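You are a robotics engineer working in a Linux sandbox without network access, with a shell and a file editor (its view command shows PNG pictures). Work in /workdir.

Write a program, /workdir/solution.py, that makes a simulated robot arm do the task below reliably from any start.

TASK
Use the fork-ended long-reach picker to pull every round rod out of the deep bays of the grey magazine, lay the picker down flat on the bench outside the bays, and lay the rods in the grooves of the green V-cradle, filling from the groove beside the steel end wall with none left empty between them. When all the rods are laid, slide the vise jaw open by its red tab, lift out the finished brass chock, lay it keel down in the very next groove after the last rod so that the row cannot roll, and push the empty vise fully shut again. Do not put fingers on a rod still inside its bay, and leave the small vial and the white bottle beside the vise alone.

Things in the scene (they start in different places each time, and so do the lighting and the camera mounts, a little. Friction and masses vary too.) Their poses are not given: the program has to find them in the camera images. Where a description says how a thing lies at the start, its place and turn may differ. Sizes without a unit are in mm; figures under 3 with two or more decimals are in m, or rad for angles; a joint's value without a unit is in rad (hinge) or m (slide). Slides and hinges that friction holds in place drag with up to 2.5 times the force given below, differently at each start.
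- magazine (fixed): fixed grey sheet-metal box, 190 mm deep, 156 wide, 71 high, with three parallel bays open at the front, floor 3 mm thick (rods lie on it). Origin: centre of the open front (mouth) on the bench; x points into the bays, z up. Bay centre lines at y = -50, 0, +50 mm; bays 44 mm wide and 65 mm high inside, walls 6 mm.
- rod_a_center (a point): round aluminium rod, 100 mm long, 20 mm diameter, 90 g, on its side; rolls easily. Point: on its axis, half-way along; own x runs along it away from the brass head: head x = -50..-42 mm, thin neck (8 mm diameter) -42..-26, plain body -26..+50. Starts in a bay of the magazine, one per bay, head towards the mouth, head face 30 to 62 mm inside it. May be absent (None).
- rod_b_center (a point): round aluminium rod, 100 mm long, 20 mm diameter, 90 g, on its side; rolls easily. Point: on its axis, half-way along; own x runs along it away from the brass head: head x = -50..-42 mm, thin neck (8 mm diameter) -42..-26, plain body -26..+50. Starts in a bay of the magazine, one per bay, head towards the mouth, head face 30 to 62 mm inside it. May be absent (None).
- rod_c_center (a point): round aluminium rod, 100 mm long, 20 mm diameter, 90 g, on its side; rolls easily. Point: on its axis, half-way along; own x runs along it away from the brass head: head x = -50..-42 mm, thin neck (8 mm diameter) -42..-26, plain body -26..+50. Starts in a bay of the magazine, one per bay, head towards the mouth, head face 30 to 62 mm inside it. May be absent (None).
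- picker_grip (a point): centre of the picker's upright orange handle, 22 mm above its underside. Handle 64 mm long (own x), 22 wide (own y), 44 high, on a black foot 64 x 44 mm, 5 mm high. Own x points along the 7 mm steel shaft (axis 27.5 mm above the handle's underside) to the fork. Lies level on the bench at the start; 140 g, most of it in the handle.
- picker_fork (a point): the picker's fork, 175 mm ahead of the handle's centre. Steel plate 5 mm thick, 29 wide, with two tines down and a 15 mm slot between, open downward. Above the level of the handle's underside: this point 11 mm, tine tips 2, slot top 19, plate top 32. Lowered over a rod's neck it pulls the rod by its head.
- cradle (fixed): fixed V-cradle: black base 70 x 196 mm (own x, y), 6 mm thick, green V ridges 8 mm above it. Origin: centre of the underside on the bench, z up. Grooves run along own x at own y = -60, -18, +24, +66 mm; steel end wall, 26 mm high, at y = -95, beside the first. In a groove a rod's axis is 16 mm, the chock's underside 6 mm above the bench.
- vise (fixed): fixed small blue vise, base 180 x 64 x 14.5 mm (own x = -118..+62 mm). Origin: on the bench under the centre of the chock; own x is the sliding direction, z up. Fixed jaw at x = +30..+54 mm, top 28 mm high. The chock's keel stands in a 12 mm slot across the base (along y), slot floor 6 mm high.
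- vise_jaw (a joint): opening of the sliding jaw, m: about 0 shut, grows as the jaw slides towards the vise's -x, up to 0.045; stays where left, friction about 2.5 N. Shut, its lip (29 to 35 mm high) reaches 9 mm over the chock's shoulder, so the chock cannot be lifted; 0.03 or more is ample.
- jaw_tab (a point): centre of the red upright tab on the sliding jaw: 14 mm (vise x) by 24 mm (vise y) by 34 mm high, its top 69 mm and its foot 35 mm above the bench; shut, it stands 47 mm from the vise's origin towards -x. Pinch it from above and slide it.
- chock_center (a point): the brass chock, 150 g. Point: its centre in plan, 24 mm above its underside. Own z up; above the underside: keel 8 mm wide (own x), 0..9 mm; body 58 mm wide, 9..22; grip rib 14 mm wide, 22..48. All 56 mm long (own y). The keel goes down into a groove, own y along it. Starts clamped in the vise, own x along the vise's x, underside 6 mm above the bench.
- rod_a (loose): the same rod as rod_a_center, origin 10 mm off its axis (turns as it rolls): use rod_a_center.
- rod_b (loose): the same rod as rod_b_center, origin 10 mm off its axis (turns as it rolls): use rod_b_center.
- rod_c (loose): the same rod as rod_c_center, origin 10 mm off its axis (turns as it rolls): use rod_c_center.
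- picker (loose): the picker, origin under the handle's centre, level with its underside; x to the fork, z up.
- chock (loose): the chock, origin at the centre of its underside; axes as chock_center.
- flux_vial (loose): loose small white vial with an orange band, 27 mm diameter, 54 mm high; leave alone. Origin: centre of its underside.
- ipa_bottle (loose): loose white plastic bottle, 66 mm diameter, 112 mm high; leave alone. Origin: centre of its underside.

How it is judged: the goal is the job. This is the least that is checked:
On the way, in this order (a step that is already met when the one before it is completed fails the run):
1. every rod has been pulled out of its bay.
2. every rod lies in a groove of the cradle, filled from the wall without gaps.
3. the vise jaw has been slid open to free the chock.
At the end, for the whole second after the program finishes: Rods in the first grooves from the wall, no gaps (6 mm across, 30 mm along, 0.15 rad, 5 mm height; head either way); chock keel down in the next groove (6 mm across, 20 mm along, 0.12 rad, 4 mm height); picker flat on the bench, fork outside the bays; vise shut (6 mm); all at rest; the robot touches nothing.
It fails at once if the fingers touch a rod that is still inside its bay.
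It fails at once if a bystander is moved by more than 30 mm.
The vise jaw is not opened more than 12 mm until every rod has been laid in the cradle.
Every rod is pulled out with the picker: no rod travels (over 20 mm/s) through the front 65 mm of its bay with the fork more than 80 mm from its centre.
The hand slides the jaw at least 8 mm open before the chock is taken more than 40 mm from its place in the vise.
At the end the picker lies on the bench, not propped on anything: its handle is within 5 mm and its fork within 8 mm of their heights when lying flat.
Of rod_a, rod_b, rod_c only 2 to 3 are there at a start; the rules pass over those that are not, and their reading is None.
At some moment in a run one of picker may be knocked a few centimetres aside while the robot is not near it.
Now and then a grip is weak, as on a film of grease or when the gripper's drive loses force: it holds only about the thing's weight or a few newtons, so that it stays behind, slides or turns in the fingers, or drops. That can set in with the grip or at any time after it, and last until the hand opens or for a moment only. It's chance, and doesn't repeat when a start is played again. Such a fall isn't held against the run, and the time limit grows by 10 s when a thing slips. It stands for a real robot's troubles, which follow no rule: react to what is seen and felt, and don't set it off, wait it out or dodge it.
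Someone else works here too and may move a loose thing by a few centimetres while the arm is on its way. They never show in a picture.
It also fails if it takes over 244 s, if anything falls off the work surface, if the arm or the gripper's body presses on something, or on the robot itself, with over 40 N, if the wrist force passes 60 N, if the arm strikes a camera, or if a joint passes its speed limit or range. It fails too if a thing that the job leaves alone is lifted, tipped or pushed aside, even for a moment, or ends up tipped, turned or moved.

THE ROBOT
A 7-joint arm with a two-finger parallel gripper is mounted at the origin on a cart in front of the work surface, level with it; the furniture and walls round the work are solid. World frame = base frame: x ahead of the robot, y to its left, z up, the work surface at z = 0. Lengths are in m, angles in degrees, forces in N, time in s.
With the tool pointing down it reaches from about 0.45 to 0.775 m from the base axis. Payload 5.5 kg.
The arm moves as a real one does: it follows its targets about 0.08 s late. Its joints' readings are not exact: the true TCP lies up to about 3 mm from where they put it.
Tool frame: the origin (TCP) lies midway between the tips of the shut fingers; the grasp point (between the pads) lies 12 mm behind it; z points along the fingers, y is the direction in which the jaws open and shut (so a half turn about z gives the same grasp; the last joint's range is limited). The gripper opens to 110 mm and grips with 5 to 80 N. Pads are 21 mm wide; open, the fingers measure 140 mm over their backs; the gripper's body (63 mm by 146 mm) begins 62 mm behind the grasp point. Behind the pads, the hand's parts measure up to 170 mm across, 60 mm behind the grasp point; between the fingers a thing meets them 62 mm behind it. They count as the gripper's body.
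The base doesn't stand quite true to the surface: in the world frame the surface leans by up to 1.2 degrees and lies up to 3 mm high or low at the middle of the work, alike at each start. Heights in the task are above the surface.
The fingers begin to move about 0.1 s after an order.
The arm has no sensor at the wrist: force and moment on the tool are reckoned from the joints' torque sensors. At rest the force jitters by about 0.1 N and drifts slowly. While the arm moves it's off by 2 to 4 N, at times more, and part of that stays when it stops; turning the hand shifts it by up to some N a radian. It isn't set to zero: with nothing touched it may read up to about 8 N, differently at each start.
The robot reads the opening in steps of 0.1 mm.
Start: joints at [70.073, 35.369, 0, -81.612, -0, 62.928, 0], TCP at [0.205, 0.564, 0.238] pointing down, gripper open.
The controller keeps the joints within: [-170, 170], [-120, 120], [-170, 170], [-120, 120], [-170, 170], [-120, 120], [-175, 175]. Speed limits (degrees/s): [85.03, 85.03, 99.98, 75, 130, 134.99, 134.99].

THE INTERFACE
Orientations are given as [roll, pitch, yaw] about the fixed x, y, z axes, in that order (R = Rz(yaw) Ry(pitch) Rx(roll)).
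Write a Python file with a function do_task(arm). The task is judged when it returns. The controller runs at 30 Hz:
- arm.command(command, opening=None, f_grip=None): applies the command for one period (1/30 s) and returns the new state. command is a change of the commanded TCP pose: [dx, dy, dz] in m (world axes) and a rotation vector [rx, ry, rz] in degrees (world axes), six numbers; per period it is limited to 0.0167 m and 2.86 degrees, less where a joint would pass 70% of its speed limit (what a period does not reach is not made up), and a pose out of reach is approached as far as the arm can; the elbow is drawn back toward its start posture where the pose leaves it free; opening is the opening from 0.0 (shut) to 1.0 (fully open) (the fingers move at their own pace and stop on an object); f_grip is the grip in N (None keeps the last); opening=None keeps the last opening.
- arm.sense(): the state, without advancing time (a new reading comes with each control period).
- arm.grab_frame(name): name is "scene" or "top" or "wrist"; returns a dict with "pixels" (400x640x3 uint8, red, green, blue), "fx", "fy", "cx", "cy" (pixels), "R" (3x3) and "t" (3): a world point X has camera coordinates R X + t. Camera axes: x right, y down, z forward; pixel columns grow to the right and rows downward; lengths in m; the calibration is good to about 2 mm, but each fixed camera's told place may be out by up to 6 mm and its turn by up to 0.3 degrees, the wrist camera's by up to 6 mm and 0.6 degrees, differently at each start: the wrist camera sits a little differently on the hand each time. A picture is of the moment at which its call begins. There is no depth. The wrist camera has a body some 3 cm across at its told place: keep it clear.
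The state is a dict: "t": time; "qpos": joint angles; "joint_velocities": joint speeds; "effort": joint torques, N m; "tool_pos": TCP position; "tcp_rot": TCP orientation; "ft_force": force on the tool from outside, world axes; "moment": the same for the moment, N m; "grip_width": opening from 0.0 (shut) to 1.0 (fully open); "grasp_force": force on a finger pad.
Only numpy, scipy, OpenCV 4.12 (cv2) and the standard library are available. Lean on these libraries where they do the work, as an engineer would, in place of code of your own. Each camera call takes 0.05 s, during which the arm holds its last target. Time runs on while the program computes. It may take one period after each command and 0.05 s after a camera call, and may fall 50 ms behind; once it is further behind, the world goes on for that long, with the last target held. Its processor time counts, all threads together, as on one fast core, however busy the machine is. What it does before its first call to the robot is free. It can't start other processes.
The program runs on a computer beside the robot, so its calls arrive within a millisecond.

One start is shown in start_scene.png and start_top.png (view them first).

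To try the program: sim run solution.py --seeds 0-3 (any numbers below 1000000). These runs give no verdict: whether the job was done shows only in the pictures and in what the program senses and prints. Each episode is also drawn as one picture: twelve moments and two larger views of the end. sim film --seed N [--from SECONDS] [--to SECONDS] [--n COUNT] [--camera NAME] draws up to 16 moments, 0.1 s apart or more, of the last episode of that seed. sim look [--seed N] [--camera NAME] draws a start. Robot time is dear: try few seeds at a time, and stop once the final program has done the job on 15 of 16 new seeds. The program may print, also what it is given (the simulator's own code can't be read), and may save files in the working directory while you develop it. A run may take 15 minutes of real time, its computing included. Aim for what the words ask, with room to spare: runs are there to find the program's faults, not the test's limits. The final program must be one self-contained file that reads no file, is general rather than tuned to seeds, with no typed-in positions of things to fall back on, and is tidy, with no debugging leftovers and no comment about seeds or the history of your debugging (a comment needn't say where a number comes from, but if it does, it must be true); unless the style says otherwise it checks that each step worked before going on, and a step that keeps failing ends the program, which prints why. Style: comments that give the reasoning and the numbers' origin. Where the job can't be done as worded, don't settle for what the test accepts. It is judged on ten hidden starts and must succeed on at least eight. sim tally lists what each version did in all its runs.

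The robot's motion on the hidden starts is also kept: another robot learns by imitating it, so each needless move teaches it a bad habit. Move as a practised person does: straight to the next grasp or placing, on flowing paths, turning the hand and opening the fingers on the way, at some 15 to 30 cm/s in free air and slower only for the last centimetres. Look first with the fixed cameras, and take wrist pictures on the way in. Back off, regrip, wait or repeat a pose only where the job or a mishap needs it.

View /workdir/start_scene.png

View /workdir/start_top.png

```bash
cd /workdir; ls -la; sim --help; nproc; python3 -V
```

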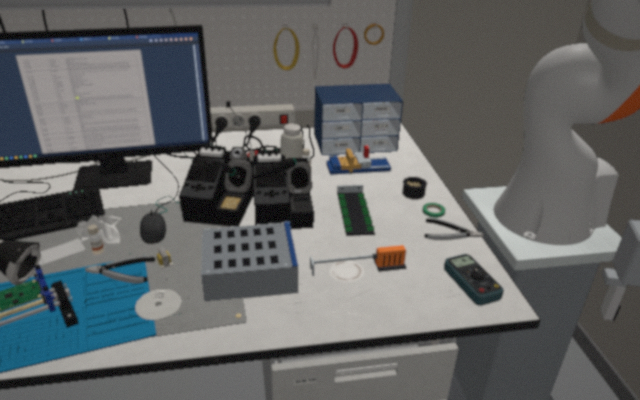

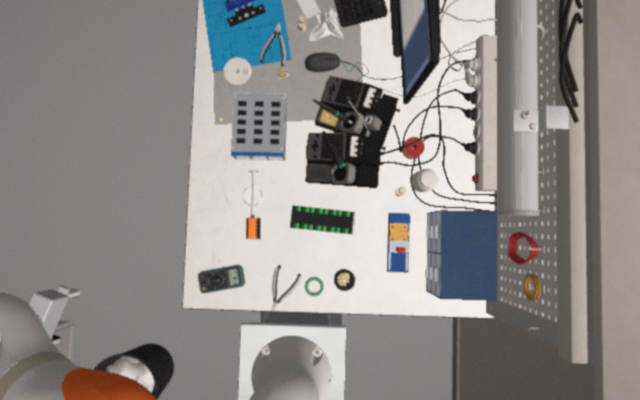

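```text
total 748
drwxr-xr-x  3 agent agent   4096 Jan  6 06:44 .
drwxr-xr-x 23 root  root    4096 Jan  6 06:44 ..
drwxr-xr-x  2 agent agent   4096 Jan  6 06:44 pics
-rw-r--r--  1 agent agent 384089 Jan  1  1970 start_scene.png
-rw-r--r--  1 agent agent 367528 Jan  1  1970 start_top.png
usage: sim [-h] {run,look,film,tally} ...

positional arguments:
  {run,look,film,tally}

options:
  -h, --help            show this help message and exit
4
Python 3.13.15
```

```bash
cd /workdir; for c in run look film tally; do sim $c --help; done; ls pics; python3 -c "import cv2,scipy,numpy;print(cv2.__version__,scipy.__version__,numpy.__version__)"; pip list 2>/dev/null
```

```text
usage: sim run [-h] [--seeds SEEDS] [--film] program

positional arguments:
  program

options:
  -h, --help     show this help message and exit
  --seeds SEEDS
  --film
usage: sim look [-h] [--seed SEED] [--camera CAMERA]

options:
  -h, --help       show this help message and exit
  --seed SEED
  --camera CAMERA
usage: sim film [-h] [--seed SEED] [--from START] [--to STOP] [--n N]
                [--camera CAMERA]

options:
  -h, --help       show this help message and exit
  --seed SEED
  --from START
  --to STOP
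  --n N
  --camera CAMERA
usage: sim tally [-h] [program]

positional arguments:
  program

options:
  -h, --help  show this help message and exit
4.12.0 1.16.1 2.3.5
```

```bash
cd /workdir; mkdir -p dev data; cat > dev/cap.py <<'E'
import pickle, numpy as np, time, os
def do_task(arm):
    s=arm.sense(); print(s)
    d={n:[arm.grab_frame(n) for _ in range(2)] for n in ("scene","top","wrist")}
    d['state']=s
    for n in ("scene","top","wrist"):
        f=d[n][0]; print(n,{k:v for k,v in f.items() if k!='pixels'}, -np.array(f['R']).T@np.array(f['t']))
    pickle.dump(d,open('/workdir/data/cap_%d.pkl'%int(time.time()*1000),'wb'))
E
time sim run dev/cap.py --seeds 0-1; ls data pics; sim look --seed 1; sim look --seed 2 --camera top
```

```text
seed 0: ran (1.6 s)
  peaks (forces smoothed over 0.04 s; joint_speed as a share of its limit): {'wrist_N': 0.03, 'joint_speed': 0.0}
  printed:
    {'t': 0.0, 'qpos': array([ 7.00724327e+01,  3.53685266e+01,  5.78294321e-04, -8.16119714e+01,
           -6.57669045e-07,  6.29270855e+01,  5.69742649e-04]), 'joint_velocities': array([-0.12696285, -0.05388059, -0.11694667, -0.00822568,  0.06886534,
            0.1715413 ,  0.02793294]), 'effort': array([ -0.32516823, -61.16331648,  -0.28772414,  24.4915518 ,
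            -0.34776979,   0.51957631,   0.12410999]), 'tool_pos': array([0.20450464, 0.56410625, 0.23751276]), 'tcp_rot': array([ 1.79999665e+02,  9.24165771e-02, -1.09927666e+02]), 'ft_force': array([ 1.81093078,  1.12315048, -1.7308929 ]), 'moment': array([ 0.23620481, -0.24580808,  0.087496  ]), 'grasp_force': 0.0, 'grip_width': 0.9995022624434389}
    scene {'fx': 538.0400145381958, 'fy': 538.0400145381958, 'cx': 323.12735072722853, 'cy': 197.0488868663056, 'R': array([[-0.97459093,  0.22397999, -0.00234153],
           [ 0.11759764,  0.50274268, -0.85639979],
           [-0.19063923, -0.83491482, -0.51630797]]), 't': array([0.52912014, 0.02579035, 1.37767078])} [0.7752809  1.01875952 0.73462821]
    top {'fx': 457.705295390421, 'fy': 457.705295390421, 'cx': 316.27996719799864, 'cy': 198.0580477265617, 'R': array([[ 0.00263385, -0.99997316, -0.00683677],
           [-0.99690843, -0.00208878, -0.07854432],
           [ 0.07852793,  0.00702251, -0.99688718]]), 't': array([-0.04778803,  0.5626447 ,  1.3607804 ])} [ 0.45417184 -0.0561676   1.40041036]
    wrist {'fx': 309.12179432909113, 'fy': 309.12179432909113, 'cx': 319.40792770447706, 'cy': 203.39153902571255, 'R': array([[ 9.39861214e-01, -3.41556581e-01, -8.54402431e-06],
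           [-3.24424910e-01, -8.92727817e-01,  3.12706767e-01],
           [-1.06814682e-01, -2.93898189e-01, -9.49849713e-01]]), 't': array([-0.02449972,  0.52840119,  0.56805898])} [0.25512988 0.63030191 0.37433582]
seed 1: ran (1.6 s)
  peaks (forces smoothed over 0.04 s; joint_speed as a share of its limit): {'wrist_N': 0.03, 'joint_speed': 0.0}
  printed:
    {'t': 0.0, 'qpos': array([ 7.00727969e+01,  3.53688604e+01,  7.03175003e-05, -8.16123340e+01,
            1.02238040e-04,  6.29280489e+01, -1.50221002e-04]), 'joint_velocities': array([-0.10698936, -0.00315506,  0.1436464 ,  0.10993656,  0.08601073,
            0.06786325,  0.06706466]), 'effort': array([ -0.83533411, -60.57113635,  -0.74538849,  25.79036272,
            -0.51531269,  -0.36456997,   0.13609946]), 'tool_pos': array([0.20450242, 0.56409809, 0.237507  ]), 'tcp_rot': array([ 1.79999868e+02,  9.07567362e-02, -1.09927042e+02]), 'ft_force': array([-0.48405108, -2.75156778, -0.49168477]), 'moment': array([-0.03295687, -0.02368876,  0.10875179]), 'grasp_force': 0.0, 'grip_width': 0.9995022624434389}
    scene {'fx': 538.0400145381958, 'fy': 538.0400145381958, 'cx': 323.12735072722853, 'cy': 197.0488868663056, 'R': array([[-0.98197666,  0.18851484,  0.01356471],
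           [ 0.08832684,  0.52117651, -0.84886596],
           [-0.16709344, -0.83236842, -0.52843409]]), 't': array([0.57171158, 0.01536735, 1.38509248])} [0.79148994 1.03712202 0.7372198 ]
    top {'fx': 457.705295390421, 'fy': 457.705295390421, 'cx': 316.27996719799864, 'cy': 198.0580477265617, 'R': array([[-0.01926356, -0.99980935, -0.00318889],
           [-0.99832956,  0.01940861, -0.05441866],
           [ 0.05447017,  0.00213526, -0.99851311]]), 't': array([-0.05361245,  0.53038118,  1.36918385])} [ 0.45388276 -0.06681976  1.3958397 ]
    wrist {'fx': 309.12179432909113, 'fy': 309.12179432909113, 'cx': 319.40792770447706, 'cy': 203.39153902571255, 'R': array([[ 9.39861214e-01, -3.41556581e-01, -8.54402431e-06],
           [-3.24424910e-01, -8.92727817e-01,  3.12706767e-01],
           [-1.06814682e-01, -2.93898189e-01, -9.49849713e-01]]), 't': array([-0.02449444,  0.52840257,  0.56805578])} [0.25512503 0.630304   0.37433235]
2 run
data:
cap_1799217916972.pkl
cap_1799217917030.pkl

pics:
picture: /workdir/pics/look_1.png
picture: /workdir/pics/look_2.png

real	0m10.490s
user	0m0.027s
sys	0m0.008s
```

```bash
cd /workdir; for s in 0 1 2 3 4 5 6 7; do sim look --seed $s --camera top >/dev/null; cp pics/look_$s.png data/top_$s.png; sim look --seed $s --camera scene >/dev/null; cp pics/look_$s.png data/scene_$s.png; done; python3 -c "
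import cv2,numpy as np
ims=[cv2.imread(f'data/top_{s}.png') for s in range(8)]
print(ims[0].shape)
ims=[cv2.resize(i[60:330,170:470],None,fx=1.6,fy=1.6,interpolation=cv2.INTER_CUBIC) for i in ims]
cv2.imwrite('pics/m.png',np.vstack([np.hstack(ims[:4]),np.hstack(ims[4:])]))
ims=[cv2.imread(f'data/scene_{s}.png') for s in range(8)]
ims=[cv2.resize(i[90:340,170:520],None,fx=1.4,fy=1.4,interpolation=cv2.INTER_CUBIC) for i in ims]
cv2.imwrite('pics/m2.png',np.vstack([np.hstack(ims[:4]),np.hstack(ims[4:])]))
"; sim tally
```

View /workdir/pics/m.png

View /workdir/pics/m2.png

```text
version 1, dev/cap.py: 2 runs, on seeds 0-1; peak wrist force 0 N, highest fall 0 mm, largest shift of a thing to be left alone 0 mm
The program as it stands hasn't run.
cp: cannot stat 'pics/look_0.png': No such file or directory
cp: cannot stat 'pics/look_0.png': No such file or directory
[ WARN:0@0.013] global loadsave.cpp:275 findDecoder imread_('data/top_0.png'): can't open/read file: check file path/integrity
Traceback (most recent call last):
  File "<string>", line 4, in <module>
    print(ims[0].shape)
          ^^^^^^^^^^^^
AttributeError: 'NoneType' object has no attribute 'shape'
```

```text
The path /workdir/pics/m.png does not exist. Please provide a valid path.
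```

```text
The path /workdir/pics/m2.png does not exist. Please provide a valid path.
```

```bash
cd /workdir; ls pics data; sim look --seed 0 --camera top; python3 -c "
import cv2,numpy as np
ims=[cv2.imread(f'data/top_{s}.png') for s in range(1,7)]
print(ims[0].shape)
ims=[cv2.resize(i[60:330,170:470],None,fx=2,fy=2,interpolation=cv2.INTER_CUBIC) for i in ims]
cv2.imwrite('pics/m.png',np.vstack([np.hstack(ims[:3]),np.hstack(ims[3:])]))
ims=[cv2.imread(f'data/scene_{s}.png') for s in range(1,7)]
ims=[cv2.resize(i[90:340,170:520],None,fx=1.8,fy=1.8,interpolation=cv2.INTER_CUBIC) for i in ims]
cv2.imwrite('pics/m2.png',np.vstack([np.hstack(ims[:3]),np.hstack(ims[3:])]))
"
```

View /workdir/pics/m.png

View /workdir/pics/m2.png

```text
data:
cap_1799217916972.pkl
cap_1799217917030.pkl
scene_1.png
scene_2.png
scene_3.png
scene_4.png
scene_5.png
scene_6.png
scene_7.png
top_1.png
top_2.png
top_3.png
top_4.png
top_5.png
top_6.png
top_7.png

pics:
look_1.png
look_10.png
look_11.png
look_12.png
look_13.png
look_14.png
look_15.png
look_16.png
look_17.png
look_18.png
look_2.png
look_3.png
look_4.png
look_5.png
look_6.png
look_7.png
look_8.png
look_9.png
picture: /workdir/pics/look_19.png
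(400, 640, 3)
```

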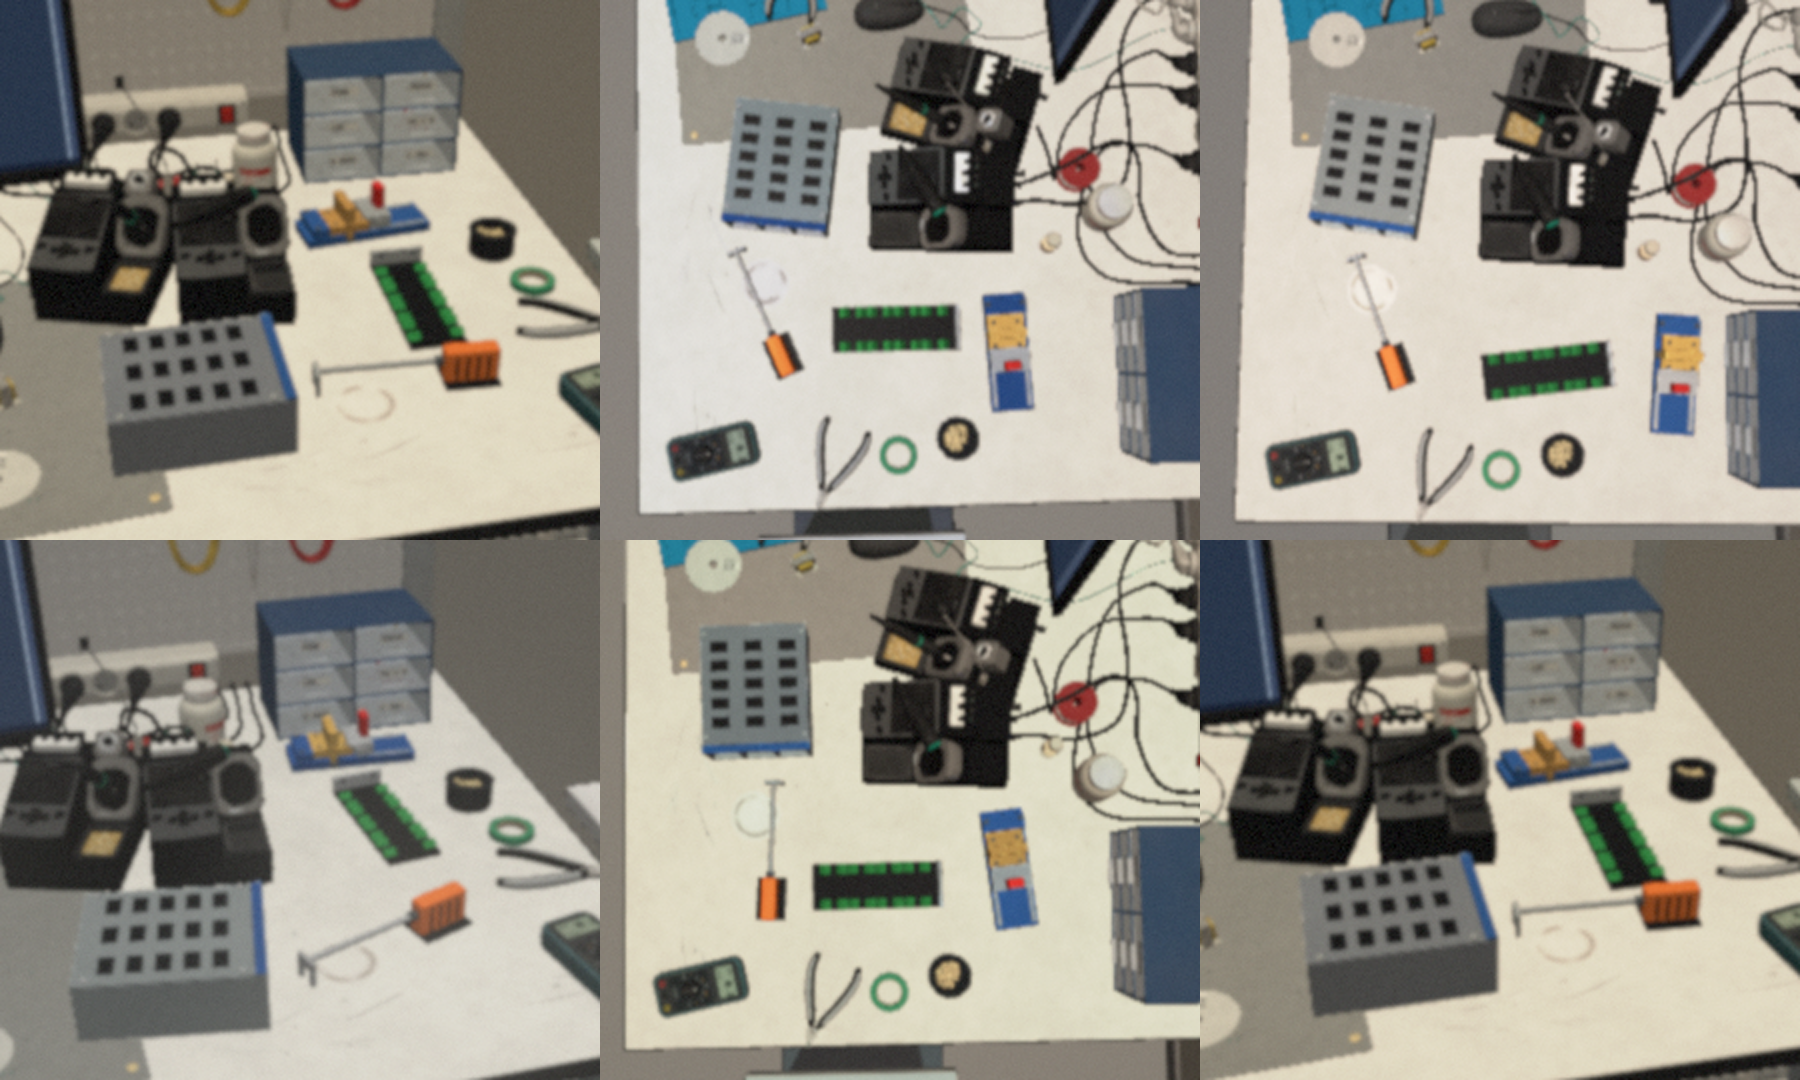

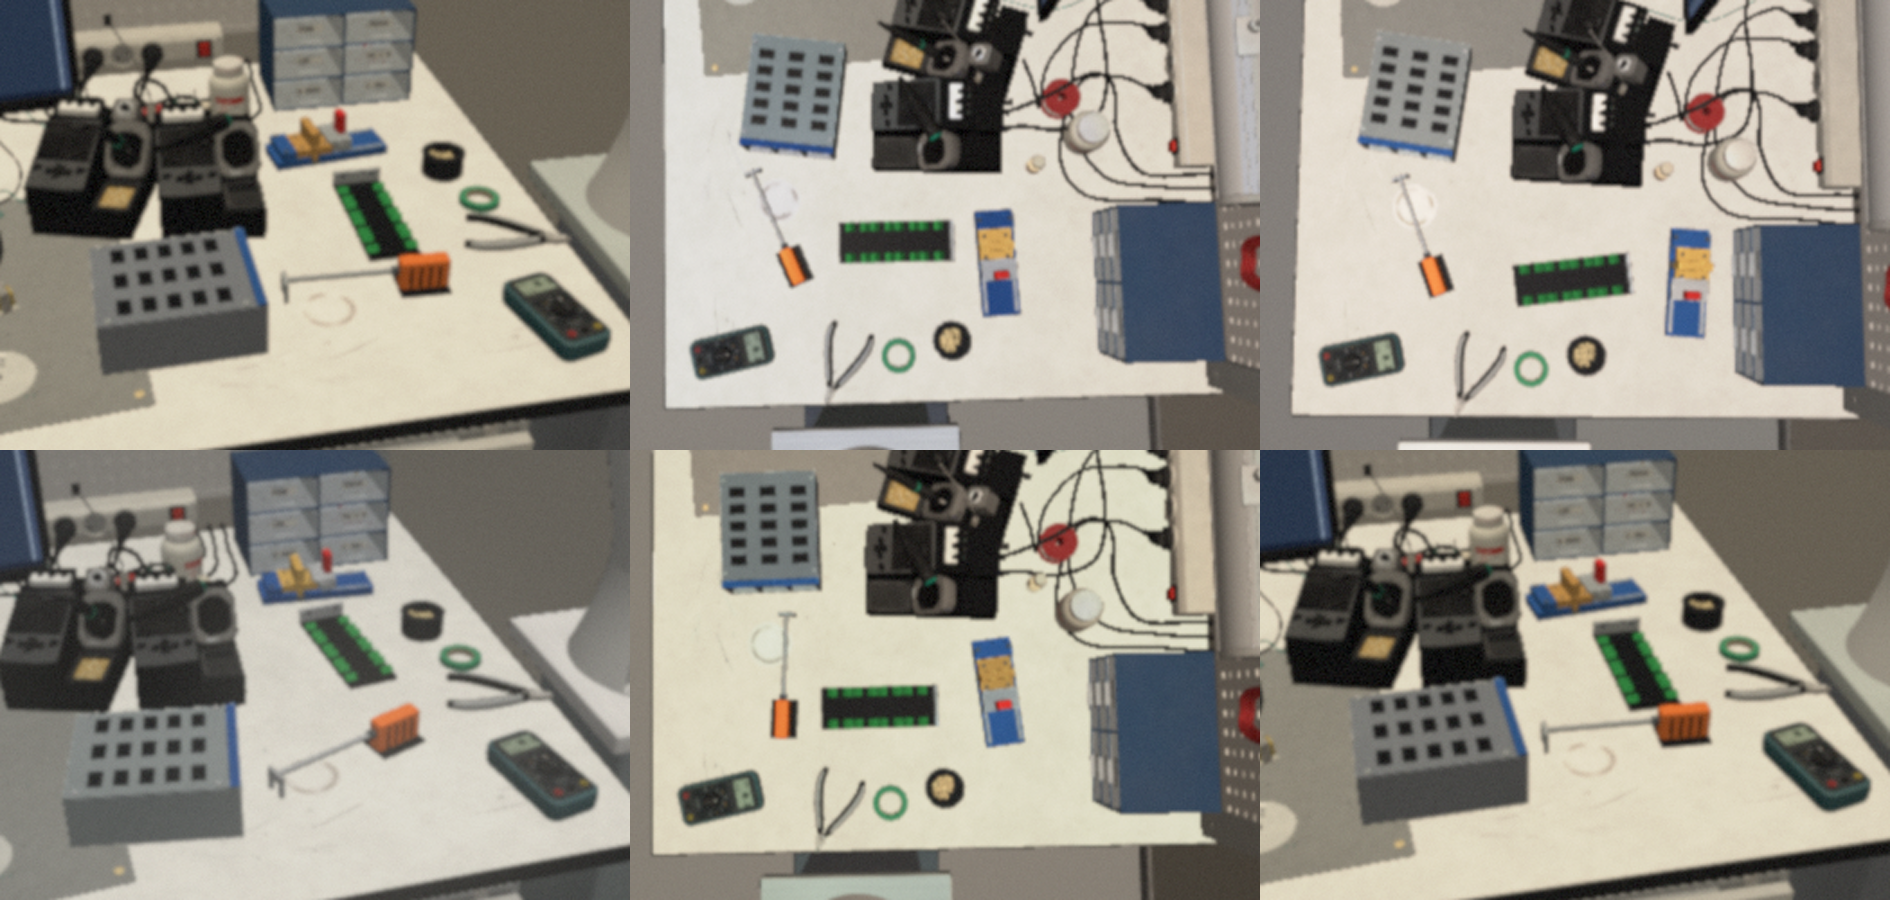

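```bash
cd /workdir; rm data/*.png; python3 -c "
import cv2,numpy as np,pickle,glob
ims=[cv2.imread(f'pics/look_{s}.png') for s in range(3,19,2)]
ims=[cv2.resize(i[70:320,180:470],None,fx=1.7,fy=1.7,interpolation=cv2.INTER_CUBIC) for i in ims]
cv2.imwrite('pics/m.png',np.vstack([np.hstack(ims[:4]),np.hstack(ims[4:])]))
d=pickle.load(open(sorted(glob.glob('data/cap*'))[0],'rb'))
f=d['top'][0]
xs=np.arange(0.95,0.15,-0.0007); ys=np.arange(0.45,-0.55,-0.0007)
X,Y=np.meshgrid(xs,ys,indexing='ij');P=np.stack([X,Y,0*X],-1)@f['R'].T+f['t']
im=cv2.remap(f['pixels'],(f['fx']*P[...,0]/P[...,2]+f['cx']).astype('f4'),(f['fy']*P[...,1]/P[...,2]+f['cy']).astype('f4'),cv2.INTER_CUBIC)[...,::-1].copy()
for x in np.arange(.2,.95,.1):
  r=int((.95-x)/.0007);cv2.line(im,(0,r),(2000,r),(0,0,255),1);cv2.putText(im,'%.1f'%x,(0,r),0,.5,(0,0,255))
for y in np.arange(-.5,.45,.1):
  r=int((.45-y)/.0007);cv2.line(im,(r,0),(r,2000),(0,0,255),1);cv2.putText(im,'%.1f'%y,(r,15),0,.5,(0,0,255))
cv2.imwrite('pics/m2.png',im)
cv2.imwrite('pics/m3.png',d['wrist'][0]['pixels'][...,::-1])
print((d['top'][0]['pixels']*1.-d['top'][1]['pixels']).std())
"
```

View /workdir/pics/m.png

View /workdir/pics/m2.png

View /workdir/pics/m3.png

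```text
2.197837997055515
```

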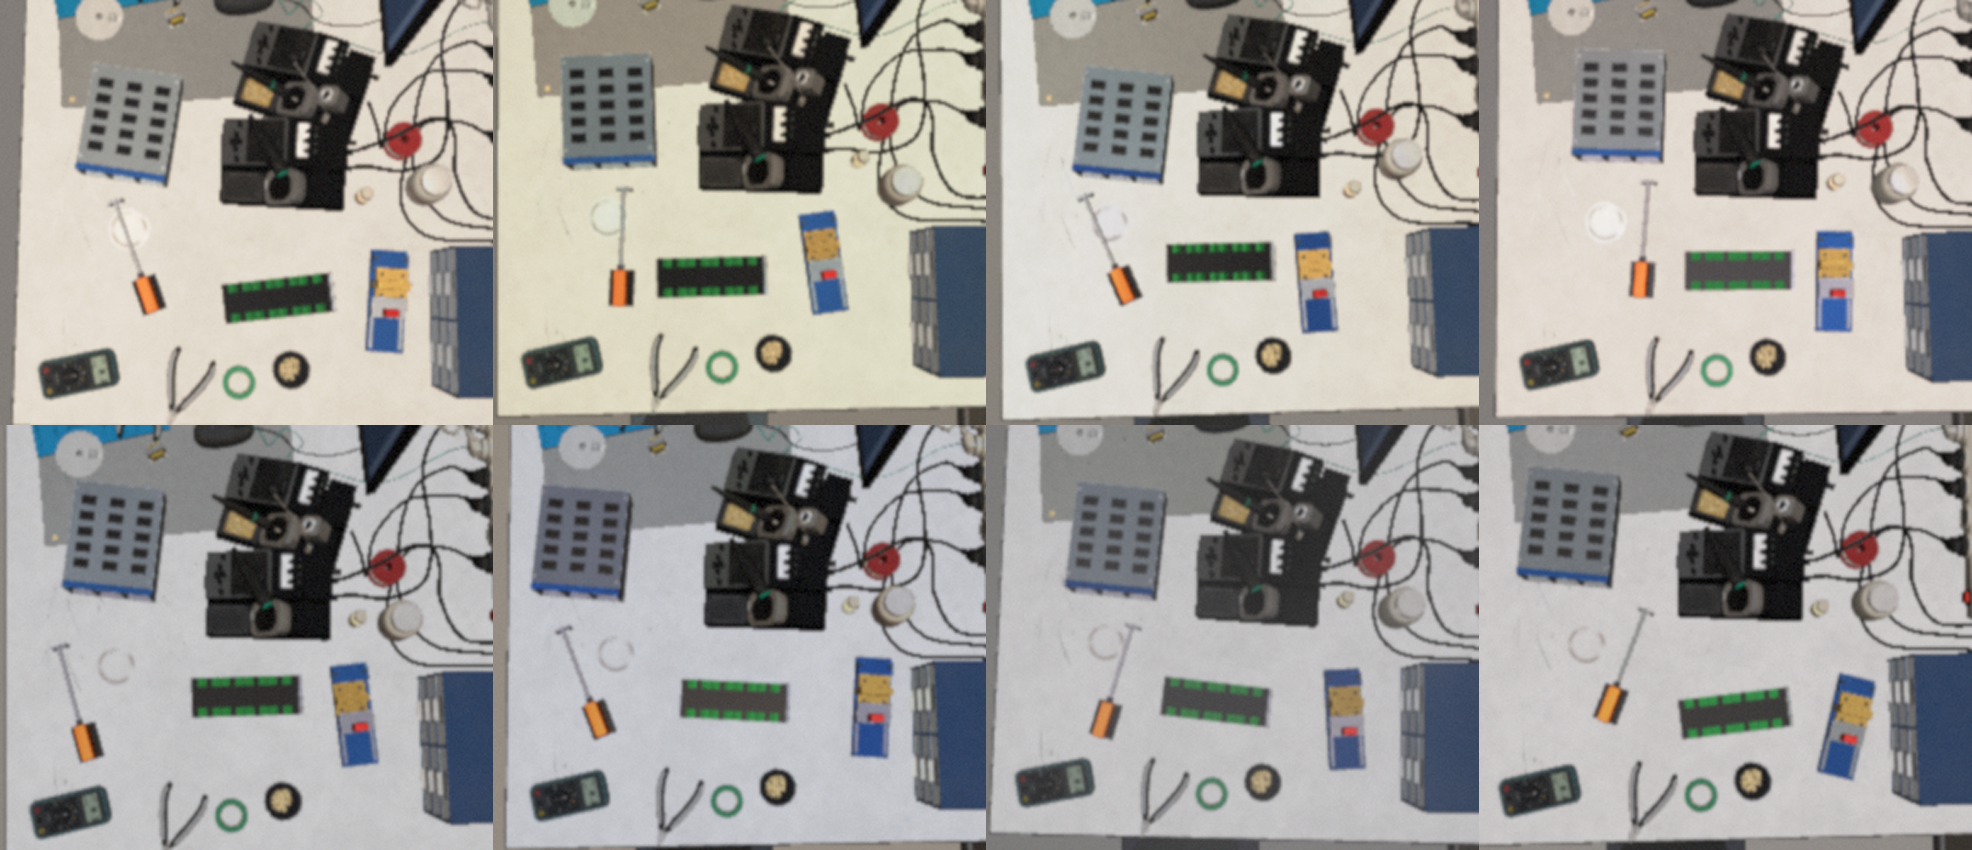

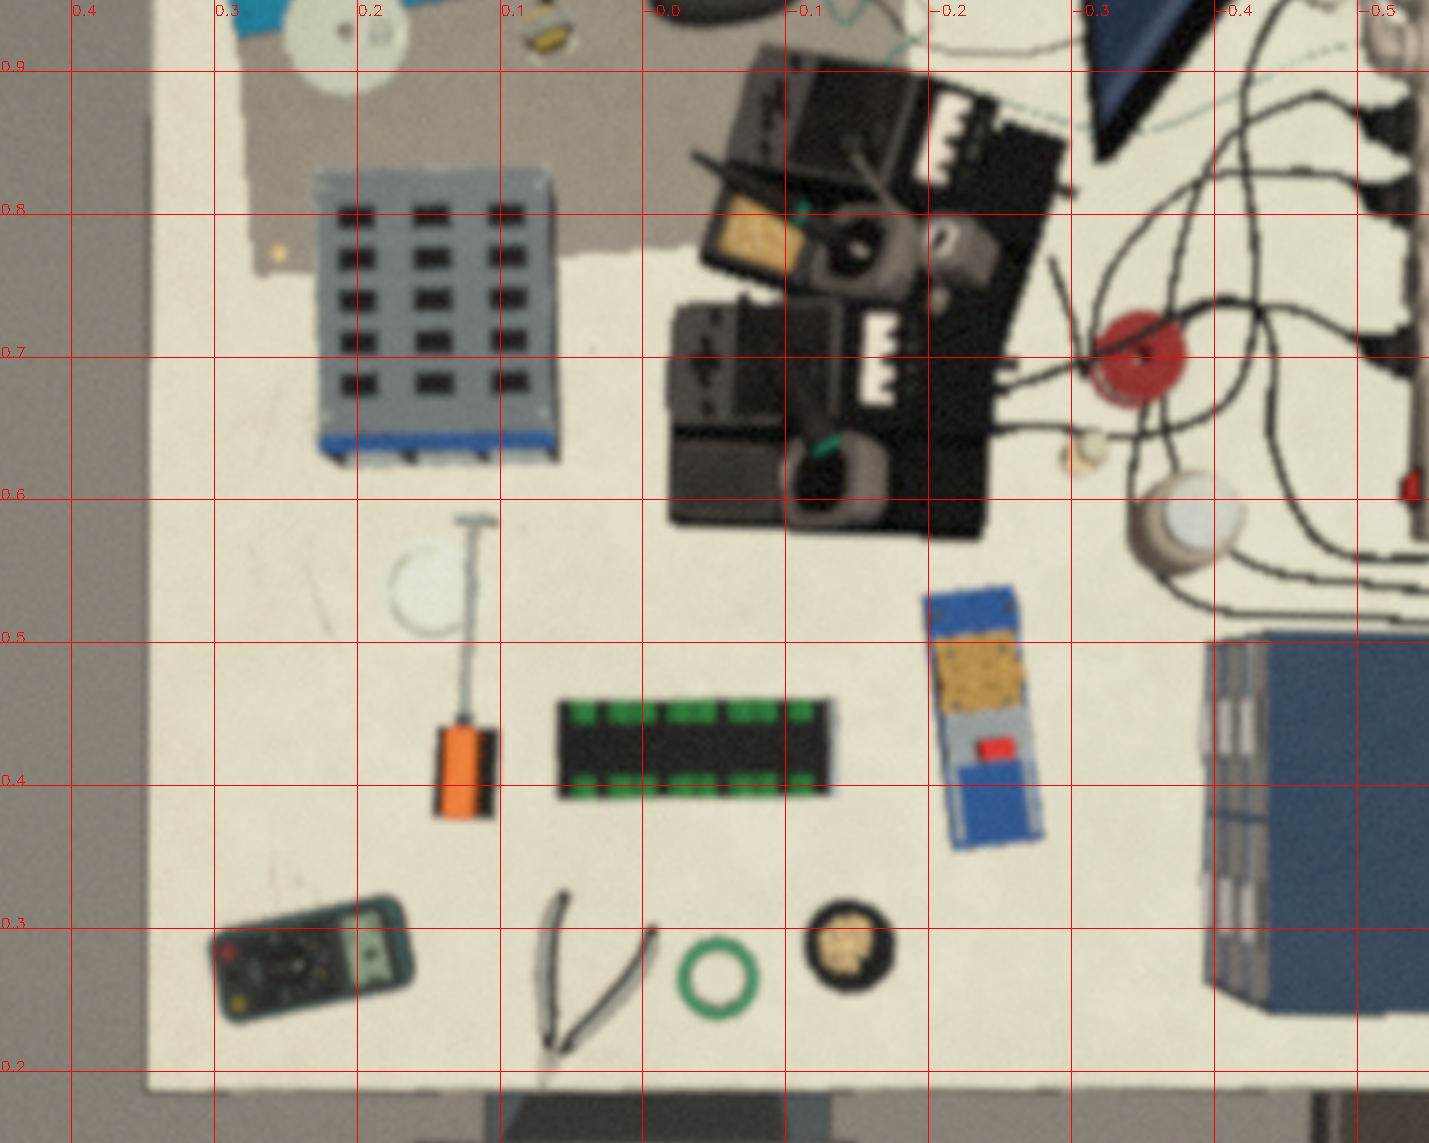

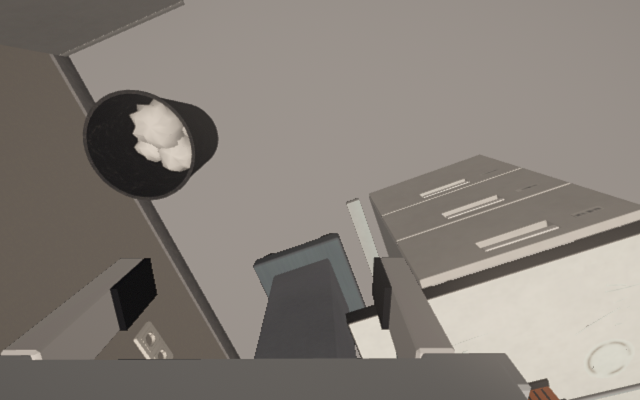

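```bash
cd /workdir; cat > dev/fly.py <<'E'
import pickle, numpy as np, time
from scipy.spatial.transform import Rotation as Ro
def ori(yaw,lean=0,az=0):
    # lean: fingers point toward azimuth az
    a=np.radians(az)
    return Ro.from_rotvec(np.radians(lean)*np.array([np.sin(a),-np.cos(a),0]))*Ro.from_euler('xyz',[180,0,yaw],degrees=True)
def do_task(arm):
    s=arm.sense(); log=[]; fr=[]
    P=[s['tool_pos'].copy(),Ro.from_euler('xyz',s['tcp_rot'],degrees=True)]
    def snap(n,tag):
        s=arm.sense(); f=arm.grab_frame(n); f.update(name=n,tag=tag,state=s); fr.append(f)
    def go(p,R,T,op=None,shots=0,tag=''):
        p0,R0=P; rv=(R*R0.inv()).as_rotvec(); n=int(T*30)
        for i in range(1,n+9):
            u=min(1,i/n); u=u*u*(3-2*u)
            pn=p0+(np.array(p)-p0)*u; Rn=Ro.from_rotvec(rv*u)*R0
            s=arm.command(np.r_[pn-P[0],(Rn*P[1].inv()).as_rotvec(degrees=True)],op)
            P[:]=pn,Rn; log.append((s,pn,Rn.as_rotvec()))
            if shots and i%shots==0: snap('wrist',tag+'_mv')
        print(tag,s['t'],np.round(s['tool_pos']-p,4),np.round((Ro.from_euler('xyz',s['tcp_rot'],degrees=True)*R.inv()).as_rotvec(degrees=True),2),np.round(s['qpos'],1),np.round(s['ft_force'],1))
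        snap('wrist',tag)
    for n in('top','scene','wrist'): snap(n,'start')
    go([.42,.24,.14],ori(-70,12),2.2,.4,15,'a')
    go([.47,.13,.11],ori(-70,12),1,.4,10,'b')
    go([.55,.15,.16],ori(-180),2.2,.4,0,'c')
    go([.42,.15,.12],ori(-180,-12),1.2,.0,0,'d')
    go([.42,-.03,.12],ori(-180,-10),1.2,.3,0,'e')
    go([.46,-.24,.14],ori(-90),2,.3,20,'f')
    snap('top','end');snap('scene','end')
    pickle.dump((fr,log),open('/workdir/data/fly_%d.pkl'%int(time.time()*1000),'wb'))
E
sim run dev/fly.py --seeds 0; python3 -c "
import cv2,numpy as np,pickle,glob
fr,log=pickle.load(open(sorted(glob.glob('data/fly*'))[0],'rb'))
ims=[cv2.putText(f['pixels'][...,::-1].copy(),f['tag'],(5,20),0,.7,(0,0,255),2) for f in fr[4:]]
print(len(ims));ims+=[ims[0]*0]*3
cv2.imwrite('pics/m.png',np.vstack([np.hstack(ims[i:i+3]) for i in range(0,9,3)]))
cv2.imwrite('pics/m2.png',np.vstack([np.hstack(ims[i:i+3]) for i in range(9,18,3)]))
"
```

View /workdir/pics/m.png

View /workdir/pics/m2.png

```text
seed 0: ran (13.84 s, 0.09 s of it while the program computed)
  peaks (forces smoothed over 0.04 s; joint_speed as a share of its limit): {'wrist_N': 5.32, 'joint_speed': 0.57}
  printed:
    a 2.8167 [ 0. -0. -0.] [-0. -0.  0.] [  34.7   26.9   -1.3 -115.6  -12.8   28.1  -65.6] [-0.2  1.2 -3.2]
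    b 4.2833 [ 0. -0. -0.] [-0. -0. -0.] [  17.    30.4    0.6 -116.5  -10.5   22.   -83.1] [-1.7  3.4 -2.9]
    c 6.8 [ 0. -0. -0.] [-0.  0.  0.] [ 26.6  38.7 -16.3 -90.8  12.8  52.4   5.9] [ 3.  -0.4 -2.7]
    d 8.3167 [ 0. -0.  0.] [-0.  0.  0.] [  23.3   35.6   -7.6 -104.3    9.9   52.3    9.7] [ 4.5 -0.6 -2.8]
    e 9.8333 [-0. -0. -0.] [ 0.  0. -0.] [   3.2   32.6   -8.6 -109.8    5.2   48.    -8.2] [ 3.1 -3.3 -2.6]
    f 12.3 [-0. -0. -0.] [-0.  0.  0.] [ -34.9   34.7    9.8 -100.8   -7.8   45.2 -111.3] [-0.6  1.5 -3.7]
seed 0 drawn, picture: /workdir/pics/film_3_0.png
1 run
17
```

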